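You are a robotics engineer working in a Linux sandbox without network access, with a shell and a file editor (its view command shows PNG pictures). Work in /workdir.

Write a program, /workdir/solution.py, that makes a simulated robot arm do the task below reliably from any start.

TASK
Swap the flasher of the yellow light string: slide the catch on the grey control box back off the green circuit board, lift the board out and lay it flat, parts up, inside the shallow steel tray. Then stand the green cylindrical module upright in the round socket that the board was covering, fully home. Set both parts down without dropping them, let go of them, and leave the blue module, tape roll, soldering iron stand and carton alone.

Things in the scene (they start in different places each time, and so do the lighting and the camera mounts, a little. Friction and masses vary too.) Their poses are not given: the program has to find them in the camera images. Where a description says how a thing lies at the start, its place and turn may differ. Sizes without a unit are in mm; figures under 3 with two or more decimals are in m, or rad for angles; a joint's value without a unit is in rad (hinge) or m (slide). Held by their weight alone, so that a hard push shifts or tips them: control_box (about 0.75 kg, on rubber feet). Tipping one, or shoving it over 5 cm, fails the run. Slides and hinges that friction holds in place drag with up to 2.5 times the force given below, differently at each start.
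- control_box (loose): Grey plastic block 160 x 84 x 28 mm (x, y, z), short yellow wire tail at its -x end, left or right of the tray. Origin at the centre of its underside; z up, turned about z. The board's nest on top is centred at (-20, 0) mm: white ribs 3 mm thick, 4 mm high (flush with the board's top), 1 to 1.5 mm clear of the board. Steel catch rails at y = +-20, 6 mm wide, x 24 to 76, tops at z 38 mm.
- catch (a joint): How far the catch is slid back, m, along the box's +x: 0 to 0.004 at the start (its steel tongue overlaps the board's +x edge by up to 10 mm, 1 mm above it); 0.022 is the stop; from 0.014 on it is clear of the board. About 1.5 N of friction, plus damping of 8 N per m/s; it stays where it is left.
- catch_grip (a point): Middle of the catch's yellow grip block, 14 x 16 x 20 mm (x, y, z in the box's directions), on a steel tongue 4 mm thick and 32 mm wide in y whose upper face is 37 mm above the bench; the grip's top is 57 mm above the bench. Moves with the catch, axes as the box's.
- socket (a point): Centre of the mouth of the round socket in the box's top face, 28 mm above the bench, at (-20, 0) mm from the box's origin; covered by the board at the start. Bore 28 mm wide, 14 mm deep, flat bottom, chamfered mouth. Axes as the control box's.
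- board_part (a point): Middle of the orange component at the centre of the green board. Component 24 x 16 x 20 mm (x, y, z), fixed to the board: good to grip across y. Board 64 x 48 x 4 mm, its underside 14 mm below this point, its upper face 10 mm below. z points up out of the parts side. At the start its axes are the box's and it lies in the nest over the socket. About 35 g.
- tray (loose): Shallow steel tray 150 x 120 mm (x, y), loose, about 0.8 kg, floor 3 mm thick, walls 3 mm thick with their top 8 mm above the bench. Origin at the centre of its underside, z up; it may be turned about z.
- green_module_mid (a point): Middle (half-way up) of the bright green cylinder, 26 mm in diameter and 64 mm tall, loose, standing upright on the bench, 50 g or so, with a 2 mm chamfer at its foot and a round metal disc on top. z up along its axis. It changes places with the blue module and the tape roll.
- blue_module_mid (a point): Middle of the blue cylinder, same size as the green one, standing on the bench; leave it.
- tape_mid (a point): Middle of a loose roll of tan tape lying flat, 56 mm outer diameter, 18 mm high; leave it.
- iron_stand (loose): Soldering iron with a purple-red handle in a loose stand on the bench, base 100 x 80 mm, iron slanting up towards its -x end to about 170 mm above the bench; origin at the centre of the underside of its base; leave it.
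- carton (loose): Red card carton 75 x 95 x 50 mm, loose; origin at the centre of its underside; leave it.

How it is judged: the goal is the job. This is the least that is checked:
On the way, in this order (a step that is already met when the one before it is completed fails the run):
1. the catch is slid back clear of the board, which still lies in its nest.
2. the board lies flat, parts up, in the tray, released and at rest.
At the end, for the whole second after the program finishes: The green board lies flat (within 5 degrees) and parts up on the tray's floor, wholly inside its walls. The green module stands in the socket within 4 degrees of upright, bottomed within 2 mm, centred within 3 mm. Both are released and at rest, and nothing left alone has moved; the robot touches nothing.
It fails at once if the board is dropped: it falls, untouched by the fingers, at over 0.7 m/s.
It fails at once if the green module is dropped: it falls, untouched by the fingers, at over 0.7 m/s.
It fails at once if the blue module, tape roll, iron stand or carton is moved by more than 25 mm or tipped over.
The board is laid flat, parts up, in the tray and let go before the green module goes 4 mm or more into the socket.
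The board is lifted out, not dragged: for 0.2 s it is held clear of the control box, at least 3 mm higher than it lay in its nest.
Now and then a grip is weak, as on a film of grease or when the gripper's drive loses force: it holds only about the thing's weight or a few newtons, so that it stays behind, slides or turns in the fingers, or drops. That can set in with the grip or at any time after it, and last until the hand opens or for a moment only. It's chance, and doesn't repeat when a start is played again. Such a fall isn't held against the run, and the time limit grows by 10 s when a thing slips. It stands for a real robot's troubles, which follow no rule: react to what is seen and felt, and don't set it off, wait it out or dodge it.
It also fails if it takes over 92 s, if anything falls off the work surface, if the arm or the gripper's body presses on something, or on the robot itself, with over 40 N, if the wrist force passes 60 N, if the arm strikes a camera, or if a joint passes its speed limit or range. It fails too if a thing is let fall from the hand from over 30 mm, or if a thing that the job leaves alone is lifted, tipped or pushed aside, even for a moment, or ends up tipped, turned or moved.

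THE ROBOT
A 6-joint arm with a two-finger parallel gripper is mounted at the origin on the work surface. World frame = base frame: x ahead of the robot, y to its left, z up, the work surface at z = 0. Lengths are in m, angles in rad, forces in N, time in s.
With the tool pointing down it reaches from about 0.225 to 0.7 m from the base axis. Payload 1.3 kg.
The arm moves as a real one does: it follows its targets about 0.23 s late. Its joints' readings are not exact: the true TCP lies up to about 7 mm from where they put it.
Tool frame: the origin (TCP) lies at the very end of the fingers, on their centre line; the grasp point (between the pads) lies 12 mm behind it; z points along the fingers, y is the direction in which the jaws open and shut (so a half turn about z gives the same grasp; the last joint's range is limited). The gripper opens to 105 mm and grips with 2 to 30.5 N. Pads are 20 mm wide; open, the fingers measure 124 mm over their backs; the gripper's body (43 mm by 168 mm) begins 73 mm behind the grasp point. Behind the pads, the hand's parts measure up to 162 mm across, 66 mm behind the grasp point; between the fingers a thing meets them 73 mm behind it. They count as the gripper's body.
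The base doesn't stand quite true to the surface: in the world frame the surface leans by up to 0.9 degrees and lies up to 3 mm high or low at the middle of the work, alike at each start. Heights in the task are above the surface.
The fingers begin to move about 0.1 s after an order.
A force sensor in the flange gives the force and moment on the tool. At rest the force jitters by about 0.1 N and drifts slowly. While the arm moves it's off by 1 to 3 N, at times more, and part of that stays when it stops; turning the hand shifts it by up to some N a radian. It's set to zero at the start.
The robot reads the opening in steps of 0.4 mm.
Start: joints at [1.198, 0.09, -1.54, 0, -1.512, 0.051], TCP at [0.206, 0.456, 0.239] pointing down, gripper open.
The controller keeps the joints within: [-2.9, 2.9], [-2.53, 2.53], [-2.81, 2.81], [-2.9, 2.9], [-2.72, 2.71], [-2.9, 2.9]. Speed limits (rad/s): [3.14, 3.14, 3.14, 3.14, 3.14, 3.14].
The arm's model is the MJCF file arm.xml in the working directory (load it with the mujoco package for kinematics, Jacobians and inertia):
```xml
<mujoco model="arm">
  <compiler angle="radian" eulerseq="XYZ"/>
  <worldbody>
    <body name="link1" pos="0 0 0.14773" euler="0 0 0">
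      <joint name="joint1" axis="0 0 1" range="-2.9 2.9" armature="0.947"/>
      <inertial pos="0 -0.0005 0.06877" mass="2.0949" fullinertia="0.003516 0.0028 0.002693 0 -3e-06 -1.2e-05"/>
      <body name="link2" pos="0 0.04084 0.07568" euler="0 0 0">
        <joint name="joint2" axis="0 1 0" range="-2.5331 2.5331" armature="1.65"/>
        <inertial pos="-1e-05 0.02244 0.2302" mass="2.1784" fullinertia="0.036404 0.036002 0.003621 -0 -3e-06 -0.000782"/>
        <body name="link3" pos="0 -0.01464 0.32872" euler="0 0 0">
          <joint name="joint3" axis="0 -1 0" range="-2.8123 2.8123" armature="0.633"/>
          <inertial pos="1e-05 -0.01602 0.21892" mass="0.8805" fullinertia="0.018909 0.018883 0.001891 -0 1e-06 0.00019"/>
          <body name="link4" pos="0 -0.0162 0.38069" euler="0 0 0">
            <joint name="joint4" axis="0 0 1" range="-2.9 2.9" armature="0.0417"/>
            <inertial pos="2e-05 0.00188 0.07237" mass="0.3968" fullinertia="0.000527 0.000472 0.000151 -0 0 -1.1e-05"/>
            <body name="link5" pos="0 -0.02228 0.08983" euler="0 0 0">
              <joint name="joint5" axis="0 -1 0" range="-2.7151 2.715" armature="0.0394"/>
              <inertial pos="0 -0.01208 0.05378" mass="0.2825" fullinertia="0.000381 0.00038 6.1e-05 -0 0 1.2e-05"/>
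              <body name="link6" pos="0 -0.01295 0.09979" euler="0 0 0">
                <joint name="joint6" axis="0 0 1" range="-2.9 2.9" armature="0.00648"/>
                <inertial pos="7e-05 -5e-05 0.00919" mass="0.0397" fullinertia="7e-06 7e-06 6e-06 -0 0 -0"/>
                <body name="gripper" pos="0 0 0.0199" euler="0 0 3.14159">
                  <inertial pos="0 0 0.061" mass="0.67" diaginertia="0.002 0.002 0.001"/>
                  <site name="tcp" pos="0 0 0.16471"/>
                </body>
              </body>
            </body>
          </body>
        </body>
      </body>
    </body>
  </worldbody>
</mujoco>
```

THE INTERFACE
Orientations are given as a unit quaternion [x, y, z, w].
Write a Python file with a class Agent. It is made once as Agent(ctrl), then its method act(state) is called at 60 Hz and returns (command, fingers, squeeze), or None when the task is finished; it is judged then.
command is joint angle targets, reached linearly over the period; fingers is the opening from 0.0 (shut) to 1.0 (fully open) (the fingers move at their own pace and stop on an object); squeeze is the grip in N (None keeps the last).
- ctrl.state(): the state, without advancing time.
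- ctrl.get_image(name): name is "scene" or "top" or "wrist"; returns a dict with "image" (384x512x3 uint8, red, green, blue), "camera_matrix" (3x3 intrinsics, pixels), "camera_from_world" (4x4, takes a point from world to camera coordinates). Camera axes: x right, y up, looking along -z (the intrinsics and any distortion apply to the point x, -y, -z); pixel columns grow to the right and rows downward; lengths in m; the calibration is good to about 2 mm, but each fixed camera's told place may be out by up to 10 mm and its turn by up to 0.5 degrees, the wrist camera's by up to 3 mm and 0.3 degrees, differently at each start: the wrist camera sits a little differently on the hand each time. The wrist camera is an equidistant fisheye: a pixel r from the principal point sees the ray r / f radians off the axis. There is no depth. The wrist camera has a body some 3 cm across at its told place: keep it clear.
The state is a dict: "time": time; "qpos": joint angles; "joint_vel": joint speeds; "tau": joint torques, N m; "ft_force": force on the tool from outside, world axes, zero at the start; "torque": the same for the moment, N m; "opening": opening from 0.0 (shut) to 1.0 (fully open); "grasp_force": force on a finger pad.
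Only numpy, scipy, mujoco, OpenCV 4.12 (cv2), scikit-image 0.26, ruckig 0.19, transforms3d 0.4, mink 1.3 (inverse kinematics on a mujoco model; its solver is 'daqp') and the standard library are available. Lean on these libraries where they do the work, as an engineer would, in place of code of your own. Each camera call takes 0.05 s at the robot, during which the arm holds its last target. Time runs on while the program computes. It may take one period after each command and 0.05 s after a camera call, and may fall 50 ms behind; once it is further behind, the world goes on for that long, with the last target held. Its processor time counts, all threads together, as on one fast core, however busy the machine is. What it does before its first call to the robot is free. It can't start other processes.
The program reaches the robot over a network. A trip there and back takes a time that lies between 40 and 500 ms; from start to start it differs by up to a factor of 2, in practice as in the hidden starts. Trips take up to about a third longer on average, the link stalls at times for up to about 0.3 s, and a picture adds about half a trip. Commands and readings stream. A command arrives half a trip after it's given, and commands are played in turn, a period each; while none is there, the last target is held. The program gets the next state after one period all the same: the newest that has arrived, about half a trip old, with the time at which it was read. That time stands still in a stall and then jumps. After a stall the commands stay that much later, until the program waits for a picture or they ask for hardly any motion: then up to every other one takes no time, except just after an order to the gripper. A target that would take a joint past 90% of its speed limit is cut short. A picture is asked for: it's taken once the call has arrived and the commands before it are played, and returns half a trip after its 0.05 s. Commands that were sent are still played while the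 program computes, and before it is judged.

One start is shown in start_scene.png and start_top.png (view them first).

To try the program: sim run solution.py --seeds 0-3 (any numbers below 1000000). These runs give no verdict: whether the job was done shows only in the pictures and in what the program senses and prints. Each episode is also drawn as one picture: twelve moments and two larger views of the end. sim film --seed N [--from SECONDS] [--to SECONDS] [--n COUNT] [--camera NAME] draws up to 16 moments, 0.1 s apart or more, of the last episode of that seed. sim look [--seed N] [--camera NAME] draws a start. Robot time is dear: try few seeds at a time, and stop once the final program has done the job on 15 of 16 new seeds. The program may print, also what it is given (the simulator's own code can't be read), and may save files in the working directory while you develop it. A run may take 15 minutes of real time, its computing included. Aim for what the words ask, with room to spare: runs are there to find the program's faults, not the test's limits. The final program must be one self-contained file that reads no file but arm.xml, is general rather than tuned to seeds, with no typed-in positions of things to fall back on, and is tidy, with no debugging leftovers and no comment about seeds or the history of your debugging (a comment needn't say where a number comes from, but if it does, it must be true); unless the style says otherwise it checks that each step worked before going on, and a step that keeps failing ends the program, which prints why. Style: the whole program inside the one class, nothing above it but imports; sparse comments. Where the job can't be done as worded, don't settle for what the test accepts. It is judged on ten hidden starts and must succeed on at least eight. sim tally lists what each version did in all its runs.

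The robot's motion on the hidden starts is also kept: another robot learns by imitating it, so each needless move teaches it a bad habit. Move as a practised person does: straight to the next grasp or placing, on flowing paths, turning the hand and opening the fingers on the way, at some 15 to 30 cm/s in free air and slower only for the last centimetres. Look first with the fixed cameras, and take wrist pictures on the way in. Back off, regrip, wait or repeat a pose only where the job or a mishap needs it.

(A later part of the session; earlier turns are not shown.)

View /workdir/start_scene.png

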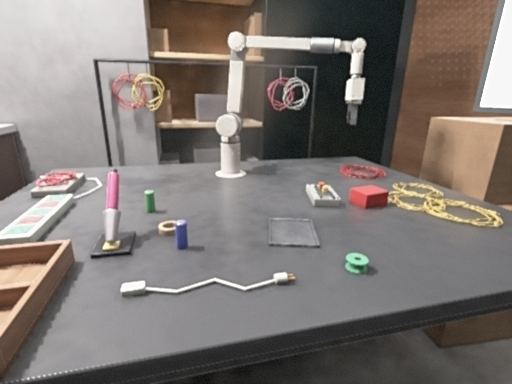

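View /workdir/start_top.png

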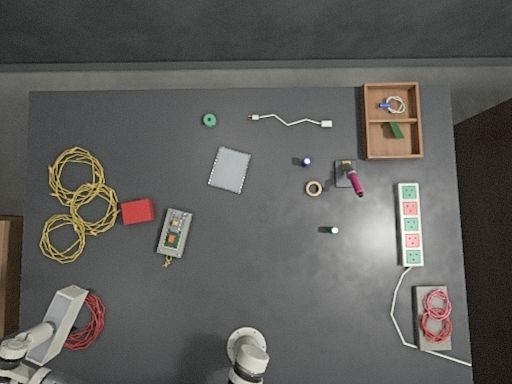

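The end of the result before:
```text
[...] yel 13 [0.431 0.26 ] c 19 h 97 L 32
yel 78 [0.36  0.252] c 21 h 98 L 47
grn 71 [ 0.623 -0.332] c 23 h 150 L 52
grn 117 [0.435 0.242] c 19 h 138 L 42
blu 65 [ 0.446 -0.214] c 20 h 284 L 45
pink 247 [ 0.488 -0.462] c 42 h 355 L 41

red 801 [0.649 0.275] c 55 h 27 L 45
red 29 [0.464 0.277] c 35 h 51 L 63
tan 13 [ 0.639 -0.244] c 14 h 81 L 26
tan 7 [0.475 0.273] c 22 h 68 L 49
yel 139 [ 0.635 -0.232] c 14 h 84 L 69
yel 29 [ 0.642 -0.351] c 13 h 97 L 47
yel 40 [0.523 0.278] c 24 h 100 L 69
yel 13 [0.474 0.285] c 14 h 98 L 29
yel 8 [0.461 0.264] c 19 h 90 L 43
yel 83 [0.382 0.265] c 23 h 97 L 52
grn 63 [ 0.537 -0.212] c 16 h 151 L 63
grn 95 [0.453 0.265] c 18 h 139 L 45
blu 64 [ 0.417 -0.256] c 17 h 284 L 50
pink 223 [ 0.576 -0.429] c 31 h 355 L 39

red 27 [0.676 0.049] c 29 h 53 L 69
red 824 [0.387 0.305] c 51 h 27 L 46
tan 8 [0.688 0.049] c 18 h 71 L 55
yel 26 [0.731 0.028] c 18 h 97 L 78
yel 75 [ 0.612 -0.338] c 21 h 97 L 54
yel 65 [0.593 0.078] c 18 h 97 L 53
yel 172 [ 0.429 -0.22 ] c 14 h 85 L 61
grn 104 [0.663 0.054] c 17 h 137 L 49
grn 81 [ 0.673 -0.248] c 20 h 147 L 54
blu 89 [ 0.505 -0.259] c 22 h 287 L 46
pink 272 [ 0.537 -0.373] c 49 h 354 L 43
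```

```bash
cd /workdir; mkdir -p logs; cat > ex1.py <<'E'
import pickle,time
import cv2, mink, mujoco, numpy as np, ruckig
from scipy import ndimage
from scipy.spatial.transform import Rotation as Rot
class Agent:
    def __init__(s,ctrl):
        s.ctrl=ctrl
        s.model=mujoco.MjModel.from_xml_path('arm.xml');s.data=mujoco.MjData(s.model)
        s.cfg=mink.Configuration(s.model);s.task=mink.FrameTask('tcp','site',1.,.3)
        s.script=s.job();s.strokes=[];s.fing=1.;s.sq=10.;s.log=[];s.pics=[];s.tag=''
    def act(s,st):
        s.st=st
        try: next(s.script)
        except StopIteration:
            pickle.dump((s.log,s.pics),open('logs/e_%d.pkl'%int(time.time()*1000),'wb'));return None
        for k in s.strokes:k[2]+=1/60
        s.ref=s.goal-sum(d*(1-tr.at_time(t)[0][0]) for d,tr,t in s.strokes if t<tr.duration)
        s.task.set_target(mink.SE3.from_rotation_and_translation(mink.SO3.from_matrix(Rot.from_euler('ZYX',[s.ref[3],0,np.pi]).as_matrix()),s.ref[:3]))
        for _ in range(2): s.cfg.integrate_inplace(mink.solve_ik(s.cfg,[s.task],1.,'daqp',1e-6),1.)
        s.log.append((st,s.ref.copy(),s.cfg.q.copy(),s.fk(st['qpos']),s.fing,s.tag))
        return s.cfg.q.copy(),s.fing,s.sq
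    def fk(s,q):
        s.data.qpos[:]=q;mujoco.mj_kinematics(s.model,s.data);T=np.eye(4);T[:3,:3]=s.data.site_xmat[0].reshape(3,3);T[:3,3]=s.data.site_xpos[0];return T
    def go(s,p,v=.28):
        d=np.array(p)-s.goal;L=max(np.linalg.norm(d[:3]),abs(d[3])*.15,1e-5)
        i=ruckig.InputParameter(1);i.target_position=[1.];i.max_velocity=[v/L];i.max_acceleration=[.8/L];i.max_jerk=[5/L]
        tr=ruckig.Trajectory(1);ruckig.Ruckig(1).calculate(i,tr);s.strokes.append([d,tr,0.]);s.goal=s.goal+d
    def until(s,left=0):
        while max(tr.duration-t for d,tr,t in s.strokes)>left: yield
    def wait(s,t):
        for _ in range(int(t*60)): yield
    def pic(s,n='wrist'):
        p=s.ctrl.get_image(n);p['st']=s.ctrl.state();p['tag']=s.tag;p['name']=n;p['i']=len(s.log);s.pics.append(p);return p
    def job(s):
        q=s.st['qpos'];s.cfg.update(q);T=s.fk(q);s.goal=np.r_[T[:3,3],np.arctan2(T[1,0],T[0,0])]
        s.pic();s.pic('scene');p=s.pic('top')
        def back(uv,z):
            K=p['camera_matrix'];T=np.linalg.inv(p['camera_from_world'])
            r=T[:3,:3]@np.array([(uv[0]-K[0,2])/K[0,0],-(uv[1]-K[1,2])/K[1,1],-1]);return T[:3,3]+r*(z-T[2,3])/r[2]
        lab=cv2.cvtColor(p['image'].astype(np.float32)/255,cv2.COLOR_RGB2LAB)
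        c=np.hypot(lab[...,1],lab[...,2]);h=np.degrees(np.arctan2(lab[...,2],lab[...,1]))%360
        def bl(lo,hi,z,a,b):
            l,n=ndimage.label((c>9)&((h-lo)%360<hi-lo));o=[]
            for i in range(1,n+1):
                v,u=np.nonzero(l==i)
                if a<len(u)<b:o.append(back((u.mean(),v.mean()),z))
            return o
        G=bl(125,175,.04,40,220)
        O=[o for o in bl(15,62,.052,12,60) if min(np.linalg.norm(o-g) for g in G)<.03 and abs(o[1])<.4][0]
        Y=min(bl(82,115,.057,15,70),key=lambda y:abs(np.linalg.norm(y-O)-.056))
        M=[g for g in G if -.36<g[1]<-.1 and g[0]<.72][0]
        yaw=np.arctan2(*(Y-O)[1::-1]);print(O,Y,M,yaw)
        s.fing=.4
        s.go([Y[0],Y[1],.14,yaw]);yield from s.until(.2)
        s.tag='mov';s.pic();yield from s.until();s.pic();yield from s.wait(.7);s.tag='still';s.pic()
        s.go([Y[0],Y[1],.085,yaw]);yield from s.until();s.tag='mov';s.pic();yield from s.wait(.7);s.tag='still';s.pic()
        s.go([O[0],O[1],.085,yaw]);yield from s.until();yield from s.wait(.7);s.pic()
        s.go([O[0],O[1],.2,yaw]);yield from s.until(.3)
        s.go([M[0]-.02,M[1]+.05,.2,0]);yield from s.until();yield from s.wait(.6);s.pic()
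        s.go([M[0],M[1],.11,0]);yield from s.until();yield from s.wait(.6);s.pic()
        s.go([M[0],M[1],.15,0]);yield from s.until(.2)
        s.fing=0
        s.go([.38,-.05,.12,0]);yield from s.until(.2)
        s.go([.38,-.05,.016,0]);yield from s.until();yield from s.wait(.5);s.pic()
        s.tag='touch';f0=s.st['ft_force'][2];s.go([.38,-.05,-.012,0],.01)
        while s.st['ft_force'][2]-f0<4 and s.ref[2]>-.0119: yield
        s.goal=s.ref.copy();s.strokes=[];s.go(s.goal);s.tag='hold';yield from s.wait(.8);s.pic()
        s.go([.38,-.05,.05,0]);yield from s.until();yield from s.wait(.4)
E
sim run ex1.py --seeds 3; ls logs pics
```

```text
seed 3: ran (21.22 s, 0.13 s of it while the program computed)
  peaks (forces smoothed over 0.04 s; joint_speed as a share of its limit): {'wrist_N': 23.71, 'joint_speed': 0.24}
  printed:
    [0.58730908 0.24495878 0.052     ] [0.64639482 0.2492237  0.057     ] [ 0.5214343  -0.23744336  0.04      ] 0.0720569574935413
seed 3 drawn, picture: /workdir/pics/film_25_3.png
1 run
logs:
e_1799219737254.pkl

pics:
film_25_3.png
look_1.png
look_2.png
look_3.png
look_4.png
look_5.png
```

```bash
cd /workdir; python -c "import matplotlib" ; cat > t4.py <<'E'
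import pickle,glob,cv2,numpy as np,sys
np.set_printoptions(precision=4,suppress=True,linewidth=200)
log,pics=pickle.load(open(sorted(glob.glob('logs/e_*'))[-1],'rb'))
W=[p for p in pics if p['name']=='wrist']
for p in W: print(p['tag'],p['st']['time'],np.linalg.inv(p['camera_from_world'])[:3,3])
ims=[p['image'] for p in W[1:10]]
cv2.imwrite('m0.png',np.vstack([np.hstack(ims[i*3:i*3+3]) for i in range(3)])[...,::-1])
for i,(st,ref,q,T,f,tag) in enumerate(log):
    if (i<200 and i%6==0) or (i>len(log)-170 and i%3==0) or i%25==0: print(i,'%.3f'%st['time'],tag,ref[:3],(T[:3,3]-ref[:3])*1000,st['ft_force'].round(1),'%.3f'%st['opening'])
E
python t4.py
```

View /workdir/m0.png

View /workdir/pics/film_25_3.png

```text
 0.0917 [0.219  0.5357 0.3816]
mov 2.65 [0.6751 0.3042 0.2979]
mov 2.9667 [0.7149 0.2795 0.2882]
still 3.7833 [0.7233 0.2755 0.2846]
mov 4.6167 [0.7234 0.2755 0.2396]
still 5.4333 [0.7234 0.2754 0.2297]
still 6.9833 [0.6644 0.2711 0.2295]
still 10.4583 [ 0.5801 -0.1663  0.3447]
still 12.0917 [ 0.6001 -0.2167  0.2549]
still 15.225 [ 0.4589 -0.0294  0.1613]
hold 18.7417 [ 0.4588 -0.0294  0.1377]
0 0.000  [0.2053 0.4552 0.2372] [-0.0034  0.0016  0.0008] [0. 0. 0.] 1.000
6 0.550  [0.2065 0.4546 0.2369] [-1.1764  0.5468  0.2566] [0.4 0.1 0.1] 1.000
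12 0.650  [0.2127 0.4517 0.2356] [-7.3932  3.4605  1.6281] [-0.4 -0.1 -0.1] 0.940
18 0.750  [0.226  0.4455 0.2326] [-20.1154   9.9149   4.8892] [-0.2  0.1 -0.4] 0.747
24 0.850  [0.2462 0.4361 0.2282] [-36.4261  17.5698   8.5423] [-1.   0.6 -0.8] 0.532
25 0.867  [0.25   0.4343 0.2273] [-39.171   18.8375   9.1145] [-0.2  0.3 -0.9] 0.497
30 0.950  [0.2704 0.4248 0.2229] [-51.4284  24.4934  11.8936] [-0.7  0.3 -0.5] 0.416
36 1.050  [0.2953 0.4131 0.2174] [-61.0157  29.0311  15.3531] [-0.8  0.7 -1.6] 0.401
42 1.150  [0.3202 0.4015 0.2119] [-65.8423  31.6575  18.4682] [-1.   0.1 -0.5] 0.401
48 1.250  [0.3451 0.3899 0.2064] [-68.1737  32.5778  18.8679] [-0.9 -0.3 -0.1] 0.401
50 1.283  [0.3534 0.386  0.2046] [-68.7917  32.4602  18.392 ] [ 0.1 -0.3 -0.6] 0.401
54 1.350  [0.3699 0.3783 0.2009] [-69.9186  31.9007  17.0317] [-0.6 -0.8  0.4] 0.401
60 1.450  [0.3948 0.3667 0.1954] [-70.6334  31.8717  16.5672] [ 0.5 -0.6 -0.2] 0.401
66 1.550  [0.4197 0.3551 0.19  ] [-70.8784  32.0886  16.8164] [ 0.  -1.3 -0.6] 0.401
72 1.650  [0.4446 0.3434 0.1845] [-71.0382  32.2327  17.0162] [-1.  -0.3 -0.2] 0.401
75 1.700  [0.457  0.3376 0.1817] [-71.0995  32.2851  17.104 ] [ 0.  -0.5  0.6] 0.401
78 1.750  [0.4695 0.3318 0.179 ] [-71.1498  32.3356  17.1969] [ 0.3 -1.1  0.4] 0.401
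84 1.850  [0.4943 0.3202 0.1735] [-71.2331  32.4272  17.381 ] [-0.2 -1.5 -0.2] 0.401
90 1.950  [0.5192 0.3086 0.168 ] [-71.2819  32.514   17.584 ] [ 0.4 -2.2 -0.3] 0.401
96 2.050  [0.5441 0.297  0.1625] [-71.3075  32.5955  17.7909] [-1.  -0.7 -0.6] 0.401
100 2.117  [0.5607 0.2892 0.1589] [-71.2822  32.6676  17.9342] [-0.9 -1.3  0.1] 0.401
102 2.150  [0.569  0.2854 0.1571] [-71.192   32.7527  18.0037] [-0.7 -0.6  0.2] 0.401
108 2.250  [0.5938 0.2738 0.1516] [-70.6415  33.0865  18.2227] [ 0.4 -0.8 -0.3] 0.401
114 2.350  [0.6165 0.2632 0.1466] [-68.423   32.1423  17.9918] [ 0.4 -0.1 -0.5] 0.401
120 2.450  [0.6333 0.2553 0.1429] [-60.3455  28.461   16.4591] [-0.3 -1.3 -0.3] 0.401
125 2.533 mov [0.6419 0.2513 0.141 ] [-49.0852  23.1745  14.0515] [-0.3 -1.3  0.2] 0.401
126 2.667 mov [0.643  0.2508 0.1407] [-23.9404  10.9676   8.091 ] [ 0.7 -0.8 -2.3] 0.401
132 2.767 mov [0.6462 0.2493 0.14  ] [-15.5503   6.3645   5.4659] [ 0.2 -1.6 -0.6] 0.401
138 2.983 mov [0.6464 0.2492 0.14  ] [-3.9488  1.4674  2.0378] [ 0.1 -1.4 -0.7] 0.401
144 3.083 mov [0.6464 0.2492 0.14  ] [-1.8996  0.7642  0.9589] [-0.3 -1.  -0.8] 0.401
150 3.183 mov [0.6464 0.2492 0.14  ] [-0.9684  0.4931  0.4507] [ 0.3 -1.4 -0.3] 0.401
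156 3.283 mov [0.6464 0.2492 0.14  ] [-0.5183  0.3645  0.2517] [-0.1 -1.5 -0.4] 0.401
162 3.383 mov [0.6464 0.2492 0.14  ] [-0.2904  0.2676  0.1495] [-0.3 -1.5 -0.4] 0.401
168 3.483 mov [0.6464 0.2492 0.14  ] [-0.1644  0.1811  0.0854] [ 0.1 -1.5 -0.6] 0.401
174 3.583 mov [0.6464 0.2492 0.14  ] [-0.0975  0.1223  0.0388] [-0.4 -1.4 -0.6] 0.401
175 3.600 mov [0.6464 0.2492 0.14  ] [-0.0878  0.1131  0.0379] [-0.5 -1.4 -0.5] 0.401
180 3.800 still [0.6464 0.2492 0.14  ] [-0.0325  0.0525  0.0367] [-0.3 -1.5 -0.4] 0.401
186 3.900 still [0.6464 0.2492 0.138 ] [-0.0222  0.0399  1.9748] [-0.3 -1.4 -0.3] 0.401
192 4.000 still [0.6464 0.2492 0.1298] [-0.0201  0.0326 10.1799] [-0.3 -1.2 -0.4] 0.401
198 4.100 still [0.6464 0.2492 0.1157] [ 0.3402  0.1828 23.9401] [-0.7 -1.4  0. ] 0.401
200 4.133 still [0.6464 0.2492 0.1106] [ 1.0176  0.4719 28.7979] [-0.  -1.6  0. ] 0.401
225 4.667 mov [0.6464 0.2492 0.085 ] [-0.2545 -0.0711  3.4592] [ 0.2 -1.  -0.5] 0.401
250 5.083 mov [0.6464 0.2492 0.085 ] [0.1265 0.0371 0.3653] [ 0.1 -1.4 -0.2] 0.401
275 5.617 still [0.6398 0.2487 0.085 ] [ 6.5751  0.4513 -0.0238] [ 0.4 -1.  -0.5] 0.401
300 6.033 still [0.5884 0.245  0.085 ] [30.8239 -0.3344 -4.5682] [ 0.4 -1.2 -0.5] 0.401
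325 6.450 still [0.5873 0.245  0.085 ] [ 1.7444 -1.1872 -1.8246] [ 0.3 -1.5 -0.3] 0.401
350 6.867 still [0.5873 0.245  0.085 ] [ 0.1247 -0.0713 -0.1469] [ 0.3 -1.1 -0.4] 0.401
375 7.317 still [0.5873 0.245  0.1341] [ -0.4427  -0.2263 -48.1055] [ 0.  -1.2 -1.2] 0.401
400 7.817 still [0.586  0.2385 0.1995] [  1.4613   6.5466 -49.0773] [-0.  -1.9 -0.2] 0.401
425 8.233 still [0.5676 0.1456 0.2   ] [17.0056 82.3789 -0.3917] [ 0.2 -0.  -0.1] 0.401
450 8.650 still [0.5449 0.0312 0.2   ] [20.4992 97.4532  1.7808] [ 0.8 -0.4  0.2] 0.401
475 9.067 still [ 0.5221 -0.0832  0.2   ] [20.7693 97.8693  1.9048] [ 0.9 -0.2 -0.7] 0.401
500 9.483 still [ 0.5031 -0.1792  0.2   ] [17.2104 79.5991  1.9757] [ 0.3 -1.8  0.3] 0.401
525 9.900 still [ 0.5014 -0.1874  0.2   ] [1.1185 8.9853 2.4328] [ 0.1 -1.7  0. ] 0.401
550 10.317 still [ 0.5014 -0.1874  0.2   ] [0.0502 0.6104 0.113 ] [ 0.1 -1.3 -0.7] 0.401
575 10.858 still [ 0.5099 -0.2087  0.1618] [-6.9524 18.4734 34.2324] [ 0.5 -0.6  0.2] 0.401
600 11.275 still [ 0.5214 -0.2373  0.1102] [-6.0672 14.6326 25.7764] [ 0.2 -1.1 -1. ] 0.401
625 11.692 still [ 0.5214 -0.2374  0.11  ] [-0.2734  0.6628  1.1105] [-0.1 -0.9 -0.5] 0.401
650 12.225 still [ 0.5214 -0.2374  0.1128] [ 0.0198  0.0131 -2.7412] [-0.1 -1.  -0.4] 0.401
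675 12.642 still [ 0.5206 -0.2364  0.1496] [  0.3707  -0.9085 -24.609 ] [ 0.6 -2.2 -1. ] 0.401
700 13.058 still [ 0.4749 -0.1757  0.1401] [ 36.4635 -49.2465   8.5541] [ 0.7 -2.2 -0.2] 0.004
725 13.475 still [ 0.4057 -0.0841  0.1255] [ 47.4613 -61.6301  12.2172] [ 1.2 -2.  -0.3] 0.004
750 13.892 still [ 0.38   -0.05    0.1134] [ 13.3577 -16.5558  11.5619] [-0.5 -1.9 -0.6] 0.004
775 14.308 still [ 0.38   -0.05    0.0332] [ 2.7209 -1.0423 58.5988] [ 0.5 -1.  -0.2] 0.004
800 14.725 still [ 0.38  -0.05   0.016] [ 0.964  -0.4465  9.5431] [-0.4 -1.3 -0.1] 0.004
825 15.258 touch [ 0.38   -0.05    0.0159] [ 0.2114 -0.0309  0.4325] [ 0.1 -1.6 -0. ] 0.004
850 15.675 touch [ 0.38   -0.05    0.0118] [ 0.0341 -0.014   2.6743] [ 0.8 -1.2  0.1] 0.004
875 16.092 touch [ 0.38   -0.05    0.0076] [-0.0023 -0.0125  2.7794] [-0.  -1.6 -0.6] 0.004
900 16.508 touch [ 0.38   -0.05    0.0034] [ 0.0056 -0.0129  2.791 ] [-0.  -1.7 -0.1] 0.004
925 16.925 touch [ 0.38   -0.05   -0.0007] [ 0.0051 -0.0134  2.7907] [-0.2 -0.8 -0.2] 0.004
927 16.958 touch [ 0.38   -0.05   -0.0011] [ 0.0058 -0.0147  2.7926] [-0.1 -1.   0.2] 0.004
930 17.008 touch [ 0.38   -0.05   -0.0016] [ 0.0079 -0.013   2.7928] [-0.  -1.1  0.3] 0.004
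933 17.058 touch [ 0.38   -0.05   -0.0021] [ 0.006  -0.0144  2.792 ] [ 0.3 -1.1  0. ] 0.004
936 17.108 touch [ 0.38   -0.05   -0.0026] [ 0.0061 -0.0129  2.7916] [ 0.7 -1.1  0.3] 0.004
939 17.158 touch [ 0.38   -0.05   -0.0031] [ 0.0057 -0.0127  2.7923] [ 0.6 -1.1  0.1] 0.004
942 17.208 touch [ 0.38   -0.05   -0.0036] [ 0.0062 -0.0124  2.7919] [ 0.7 -1.2  0.1] 0.004
945 17.258 touch [ 0.38   -0.05   -0.0041] [ 0.0062 -0.0129  2.7907] [ 0.5 -1.2 -0.1] 0.004
948 17.308 touch [ 0.38   -0.05   -0.0046] [0.0047 0.0219 2.7873] [ 0.6 -0.9  0.1] 0.004
950 17.342 touch [ 0.38   -0.05   -0.0049] [0.003  0.0228 2.7865] [ 0.2 -0.9  0.2] 0.004
951 17.358 touch [ 0.38   -0.05   -0.0051] [0.0041 0.0228 2.7863] [ 0.1 -1.2  0.2] 0.004
954 17.408 touch [ 0.38   -0.05   -0.0056] [0.005  0.0224 2.7872] [-0.1 -1.   0.3] 0.004
957 17.458 touch [ 0.38   -0.05   -0.0061] [0.0051 0.0244 2.7866] [ 0.1 -1.2 -0.1] 0.004
960 17.508 touch [ 0.38   -0.05   -0.0066] [0.0057 0.0229 2.7873] [ 0.3 -1.4 -0.4] 0.004
963 17.558 touch [ 0.38   -0.05   -0.0071] [0.0052 0.0236 2.787 ] [ 0.  -1.1 -0.2] 0.004
966 17.608 touch [ 0.38   -0.05   -0.0076] [0.0055 0.0232 2.7878] [ 0.3 -1.3 -0. ] 0.004
969 17.658 touch [ 0.38   -0.05   -0.0081] [0.0055 0.0227 2.7873] [ 0.3 -1.7 -0.1] 0.004
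972 17.708 touch [ 0.38   -0.05   -0.0086] [0.0051 0.0243 2.7876] [ 0.4 -1.   0. ] 0.004
975 17.758 touch [ 0.38   -0.05   -0.0091] [0.0061 0.0231 2.7884] [ 0.8 -1.  -0. ] 0.004
978 17.808 touch [ 0.38   -0.05   -0.0096] [0.0106 0.0218 2.82  ] [-0.3 -0.8  2.8] 0.004
981 17.858 hold [ 0.38   -0.05   -0.0096] [0.037  0.0196 2.7937] [-2.9 -0.6  7.9] 0.004
984 17.908 hold [ 0.38   -0.05   -0.0096] [0.0373 0.0192 2.7725] [-4.2 -0.2 10.9] 0.004
987 17.958 hold [ 0.38   -0.05   -0.0096] [0.0391 0.0199 2.7528] [-5.3 -0.  14.8] 0.004
990 18.008 hold [ 0.38   -0.05   -0.0096] [0.0419 0.0193 2.7417] [-6.5  0.4 17.2] 0.004
993 18.058 hold [ 0.38   -0.05   -0.0096] [0.0454 0.0189 2.7368] [-7.6  0.4 18.5] 0.004
996 18.108 hold [ 0.38   -0.05   -0.0096] [0.0442 0.0198 2.7306] [-8.3  0.2 19.7] 0.004
999 18.158 hold [ 0.38   -0.05   -0.0096] [0.0485 0.0195 2.7305] [-8.5  0.4 20.6] 0.004
1000 18.175 hold [ 0.38   -0.05   -0.0096] [0.0466 0.0184 2.7283] [-8.4  0.8 20.5] 0.004
1002 18.208 hold [ 0.38   -0.05   -0.0096] [0.0466 0.0198 2.7267] [-8.6  0.8 20.9] 0.004
1005 18.258 hold [ 0.38   -0.05   -0.0096] [0.0467 0.0196 2.7257] [-8.9  0.7 21. ] 0.004
1008 18.308 hold [ 0.38   -0.05   -0.0096] [0.0477 0.02   2.7245] [-8.8  0.5 21.2] 0.004
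1011 18.358 hold [ 0.38   -0.05   -0.0096] [0.0486 0.0197 2.7253] [-9.   1.  21.4] 0.004
1014 18.408 hold [ 0.38   -0.05   -0.0096] [0.0485 0.0185 2.7249] [-9.1  0.4 21.6] 0.004
1017 18.458 hold [ 0.38   -0.05   -0.0096] [0.0486 0.0191 2.725 ] [-9.1  0.8 21.4] 0.004
1020 18.508 hold [ 0.38   -0.05   -0.0096] [0.0494 0.0192 2.7251] [-9.2  0.6 21.5] 0.004
1023 18.558 hold [ 0.38   -0.05   -0.0096] [0.0486 0.019  2.7243] [-9.2  0.8 21.4] 0.004
1025 18.592 hold [ 0.38   -0.05   -0.0096] [0.049  0.0196 2.7249] [-9.1  0.6 21.6] 0.004
1026 18.608 hold [ 0.38   -0.05   -0.0096] [0.0479 0.0193 2.7241] [-9.3  0.5 21.6] 0.004
1029 18.775 hold [ 0.38   -0.05   -0.0094] [0.0498 0.0175 2.6201] [-9.   0.5 21.6] 0.004
1032 18.825 hold [ 0.38   -0.05   -0.0087] [0.0516 0.0197 1.8935] [-9.1  0.7 21.5] 0.004
1035 18.875 hold [ 0.38   -0.05   -0.0067] [ 0.0497  0.0183 -0.0878] [-9.1  0.6 21.6] 0.004
1038 18.925 hold [ 0.38   -0.05   -0.0029] [ 0.0489  0.0179 -3.8891] [-9.2  0.9 21.6] 0.004
1041 18.975 hold [ 0.38   -0.05    0.0028] [ 0.0503  0.021  -9.6091] [-9.4  0.7 21.5] 0.004
1044 19.025 hold [ 0.38   -0.05    0.0099] [  0.0479   0.019  -16.7563] [-8.4  0.4 21.4] 0.004
1047 19.075 hold [ 0.38   -0.05    0.0179] [  0.0272   0.0198 -24.679 ] [-3.2  0.1 13.8] 0.004
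1050 19.125 hold [ 0.38  -0.05   0.026] [ -0.5913   0.0605 -32.6235] [ 0.9 -1.4 -0.5] 0.004
1053 19.175 hold [ 0.38   -0.05    0.0337] [ -2.4751   0.1818 -38.609 ] [ 0.9 -1.9 -1. ] 0.004
1056 19.225 hold [ 0.38   -0.05    0.0403] [ -4.2408   0.3022 -41.8102] [-0.8 -1.9 -1.6] 0.004
1059 19.275 hold [ 0.38   -0.05    0.0453] [ -4.642    0.3279 -41.1823] [-0.1 -1.6 -1. ] 0.004
1062 19.325 hold [ 0.38   -0.05    0.0482] [ -3.9872   0.2856 -37.2631] [ 0.4 -1.6 -1. ] 0.004
1065 19.375 hold [ 0.38   -0.05    0.0496] [ -3.3188   0.2399 -31.5356] [ 0.1 -2.  -0.8] 0.004
1068 19.425 hold [ 0.38 -0.05  0.05] [ -2.8194   0.2096 -25.2215] [-0.4 -1.7 -0.3] 0.004
1071 19.475 hold [ 0.38 -0.05  0.05] [ -2.4794   0.1884 -19.2941] [ 0.5 -1.7 -1.2] 0.004
1074 19.525 hold [ 0.38 -0.05  0.05] [ -2.0124   0.158  -14.1271] [ 1.  -1.8 -0.7] 0.004
1075 19.542 hold [ 0.38 -0.05  0.05] [ -1.8292   0.1464 -12.6157] [ 0.9 -1.5 -0.6] 0.004
1077 19.575 hold [ 0.38 -0.05  0.05] [-1.4716  0.1205 -9.952 ] [ 0.6 -1.5 -0.7] 0.004
1080 19.625 hold [ 0.38 -0.05  0.05] [-1.0585  0.0943 -6.8753] [ 0.2 -1.5 -0.9] 0.004
1083 19.675 hold [ 0.38 -0.05  0.05] [-0.8223  0.0809 -4.7571] [ 0.6 -0.9 -0.3] 0.004
1086 19.725 hold [ 0.38 -0.05  0.05] [-0.7062  0.0736 -3.3485] [ 0.3 -1.1 -0.4] 0.004
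1089 19.775 hold [ 0.38 -0.05  0.05] [-0.64    0.0691 -2.4116] [ 0.5 -1.8 -0.7] 0.004
1092 19.825 hold [ 0.38 -0.05  0.05] [-0.5823  0.0666 -1.7717] [ 0.6 -1.2 -1. ] 0.004
Traceback (most recent call last):
  File "<string>", line 1, in <module>
    import matplotlib
ModuleNotFoundError: No module named 'matplotlib'
```

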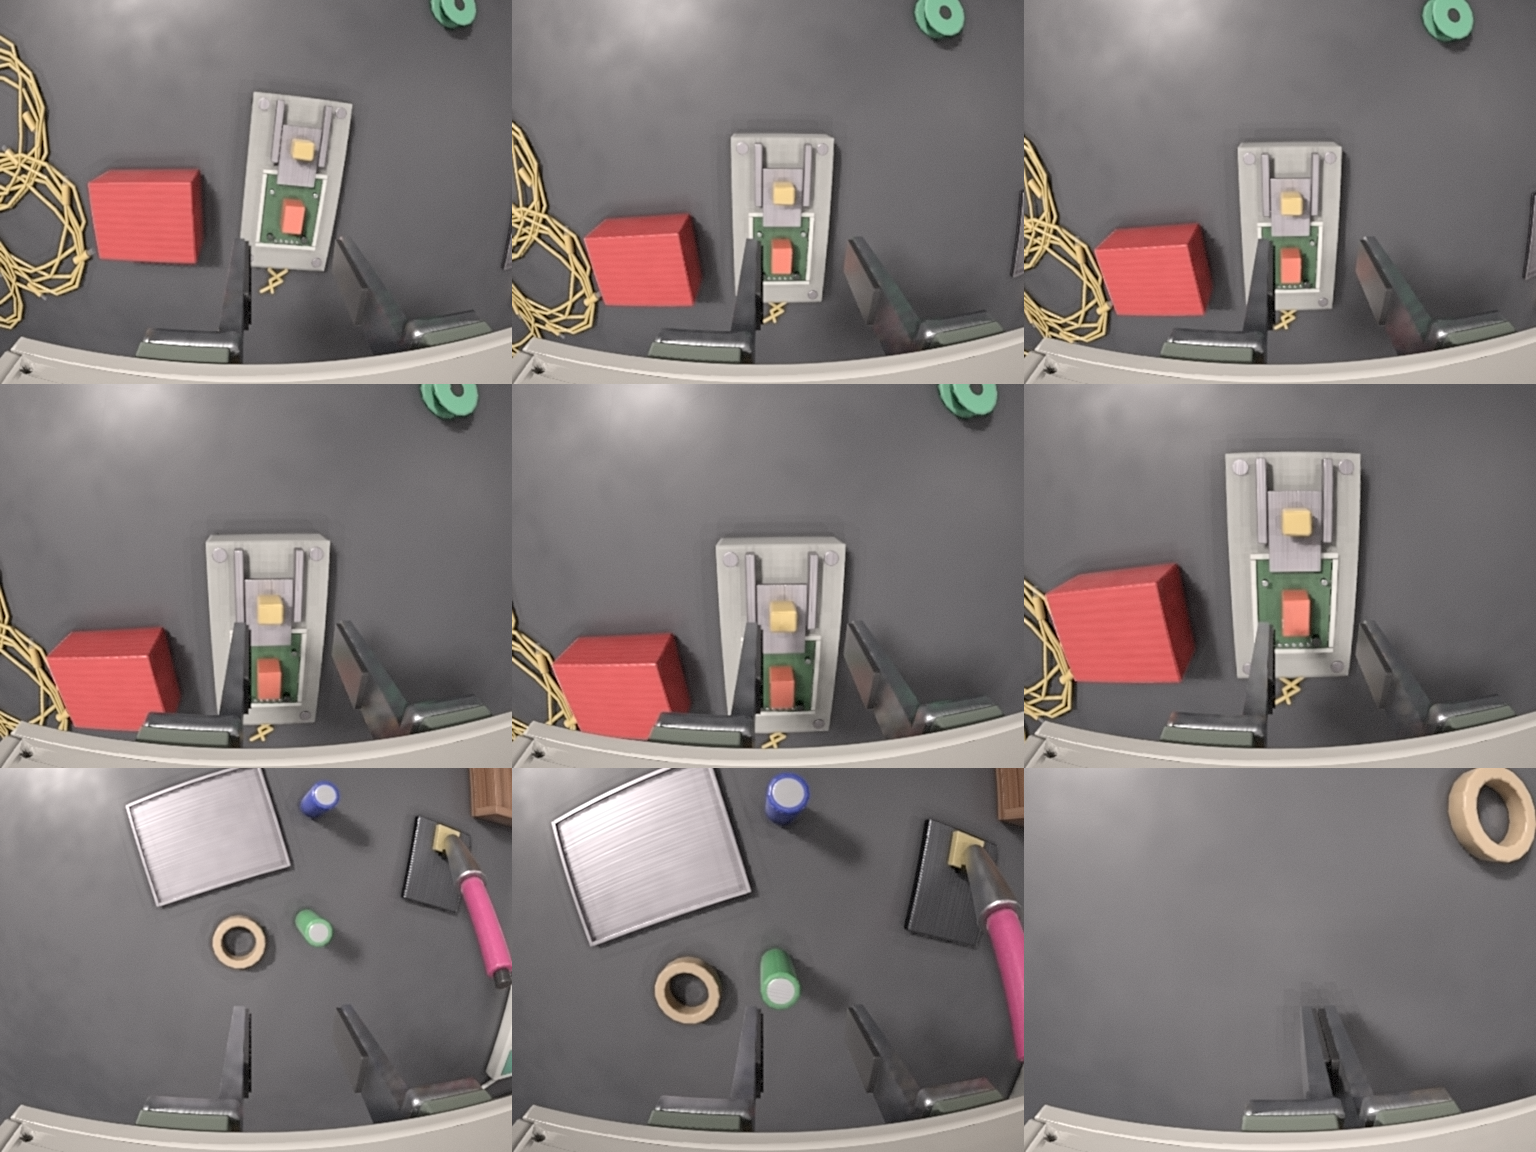

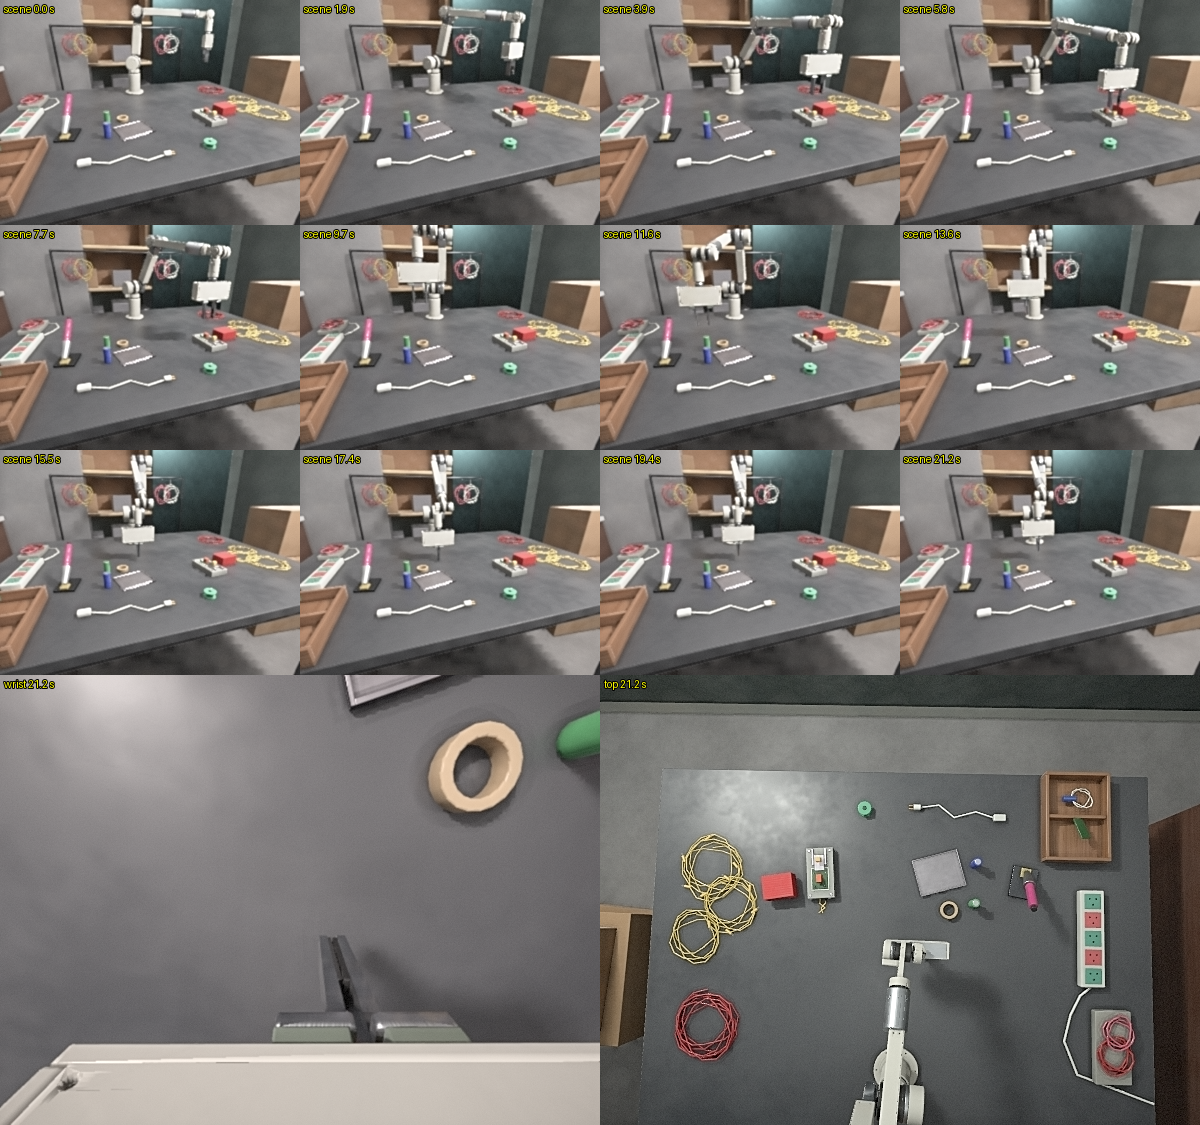

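```bash
cd /workdir; cat > t5.py <<'E'
import pickle,glob,cv2,numpy as np,sys
log,pics=pickle.load(open(sorted(glob.glob('logs/e_*'))[-1],'rb'))
W=[p for p in pics if p['name']=='wrist']
z=lambda im,k=4:cv2.resize(im,None,fx=k,fy=k,interpolation=cv2.INTER_CUBIC)
cv2.imwrite('m0.png',np.hstack([z(W[6]['image'][55:325,185:365]),z(W[8]['image'][100:370,210:400])])[...,::-1])
fs=sorted(glob.glob('data/g_*.pkl'))
D=[pickle.load(open(f,'rb')) for f in fs]
cv2.imwrite('m1.png',np.vstack([np.hstack([z(np.hstack([d['wrist']['image'][225:335,145:205],d['wrist']['image'][225:335,375:445]]),3) for d in D[i*4:i*4+4]]) for i in range(4)])[...,::-1])
E
python t5.py
```

View /workdir/m0.png

View /workdir/m1.png

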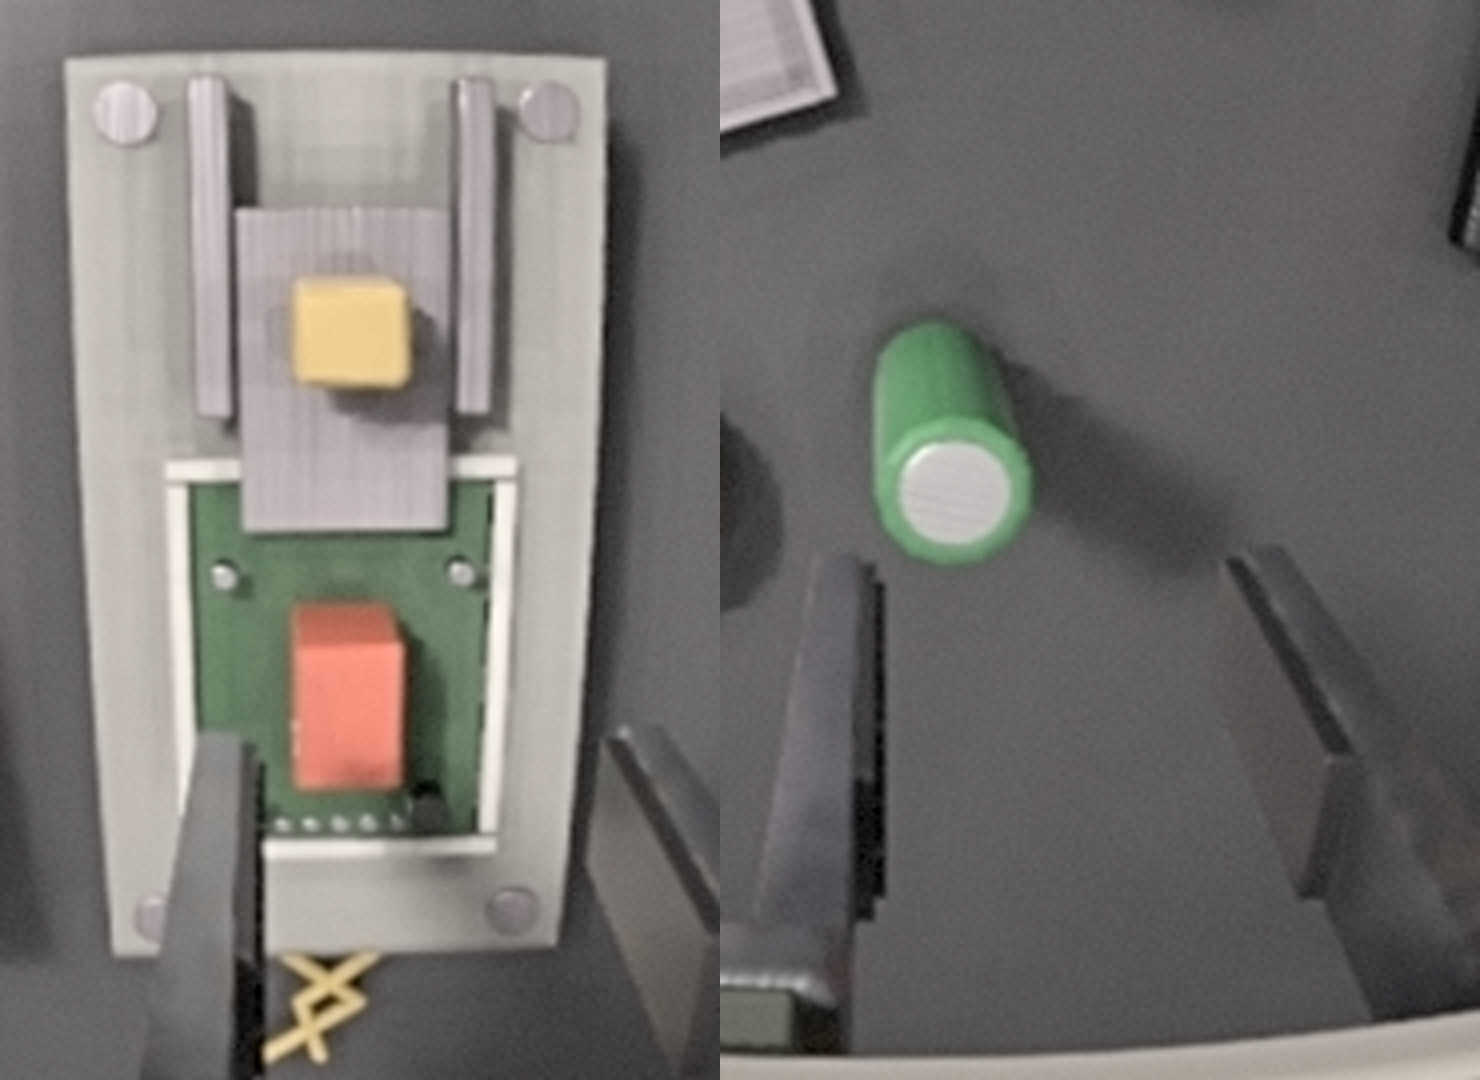

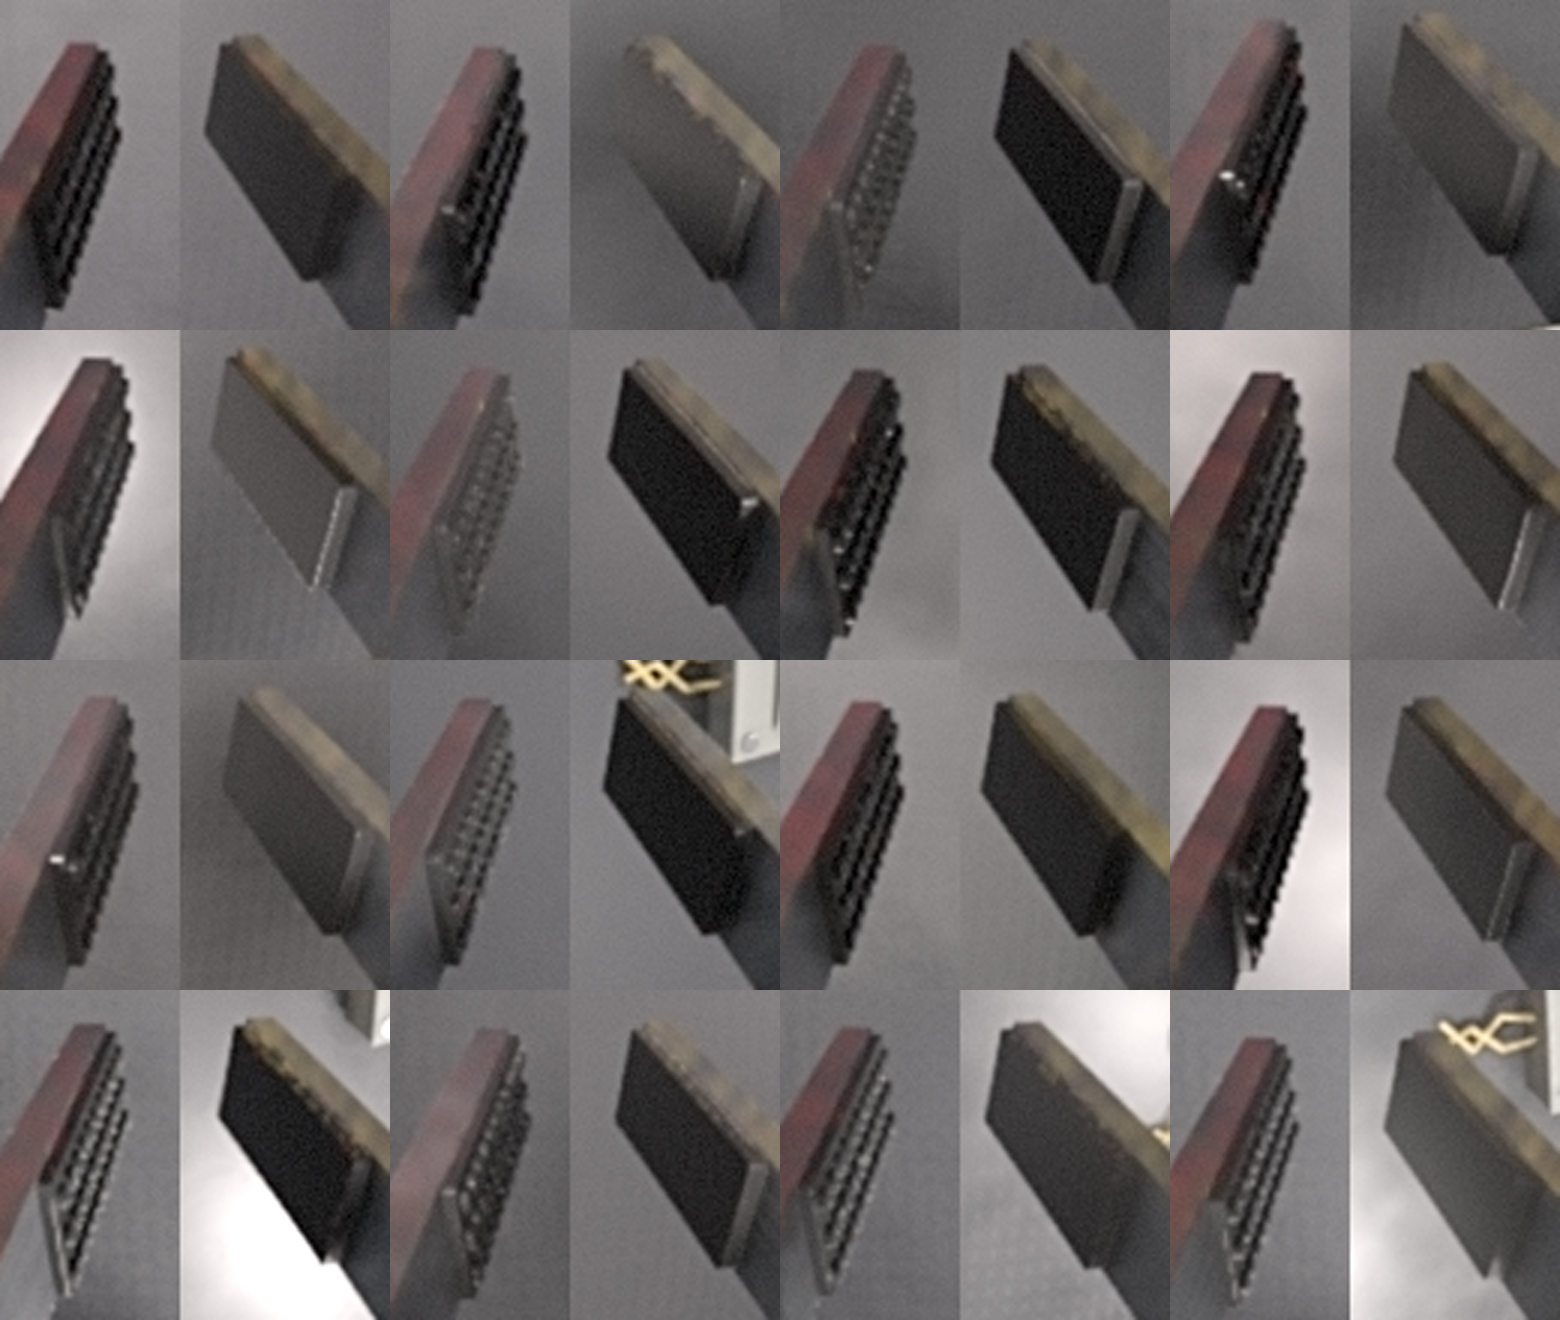

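```bash
cd /workdir; cat > t6.py <<'E'
import pickle,glob,cv2,numpy as np
from scipy import ndimage as N
np.set_printoptions(precision=3,suppress=True,linewidth=200)
D=[pickle.load(open(f,'rb')) for f in sorted(glob.glob('data/g_*.pkl'))]
def ray(p,uv):
    K=p['camera_matrix'];T=np.linalg.inv(p['camera_from_world'])
    r=T[:3,:3]@np.array([(uv[0]-K[0,2])/K[0,0],-(uv[1]-K[1,2])/K[1,1],-1]);return T[:3,3],r/np.linalg.norm(r)
def ends(p):
    lab=cv2.cvtColor(p['image'].astype(np.float32)/255,cv2.COLOR_RGB2LAB)
    c=np.hypot(lab[...,1],lab[...,2]);h=np.degrees(np.arctan2(lab[...,2],lab[...,1]))%360
    l,n=N.label((c>20)&((h-335)%360<32));k=np.argmax(np.bincount(l.ravel())[1:])+1
    v,u=np.nonzero(l==k);P=np.c_[u,v];m=P.mean(0);w,V=np.linalg.eigh(np.cov(P.T));a=V[:,1]*np.sign(V[1,1])*np.sqrt(3*w[1]);return m-a,m+a
for d in D[:12]:
    t=ends(d['top']);s=ends(d['scene'])[::-1];o=[]
    for a,b in zip(t,s):
        R=[ray(d['top'],a),ray(d['scene'],b)];A=[np.eye(3)-np.outer(r,r) for _,r in R]
        o.append(np.linalg.solve(sum(A),sum(a@c for a,(c,_) in zip(A,R))))
    print(o[0],o[1],np.linalg.norm((o[1]-o[0])[:2]))
E
python t6.py
```

```text
[ 0.602 -0.389  0.071] [ 0.534 -0.377  0.136] 0.06925813765621851
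[ 0.585 -0.339  0.096] [ 0.517 -0.357  0.159] 0.07100791646301521
[ 0.508 -0.407  0.08 ] [ 0.438 -0.391  0.144] 0.07116094654346311
[ 0.623 -0.413  0.081] [ 0.557 -0.431  0.148] 0.06847413459243036
[ 0.546 -0.405  0.089] [ 0.48  -0.394  0.152] 0.06665360884221648
[ 0.58  -0.389  0.082] [ 0.511 -0.378  0.148] 0.07067256534074663
[ 0.536 -0.392  0.08 ] [ 0.47  -0.408  0.142] 0.06767072264966405
[ 0.586 -0.385  0.083] [ 0.518 -0.385  0.147] 0.06797152402859573
[ 0.649 -0.377  0.086] [ 0.579 -0.392  0.149] 0.07091878806677841
[ 0.556 -0.39   0.086] [ 0.489 -0.415  0.153] 0.0711797072780325
[ 0.542 -0.429  0.082] [ 0.472 -0.436  0.147] 0.0702660759109453
[ 0.557 -0.445  0.081] [ 0.494 -0.479  0.145] 0.07227345792496576
```

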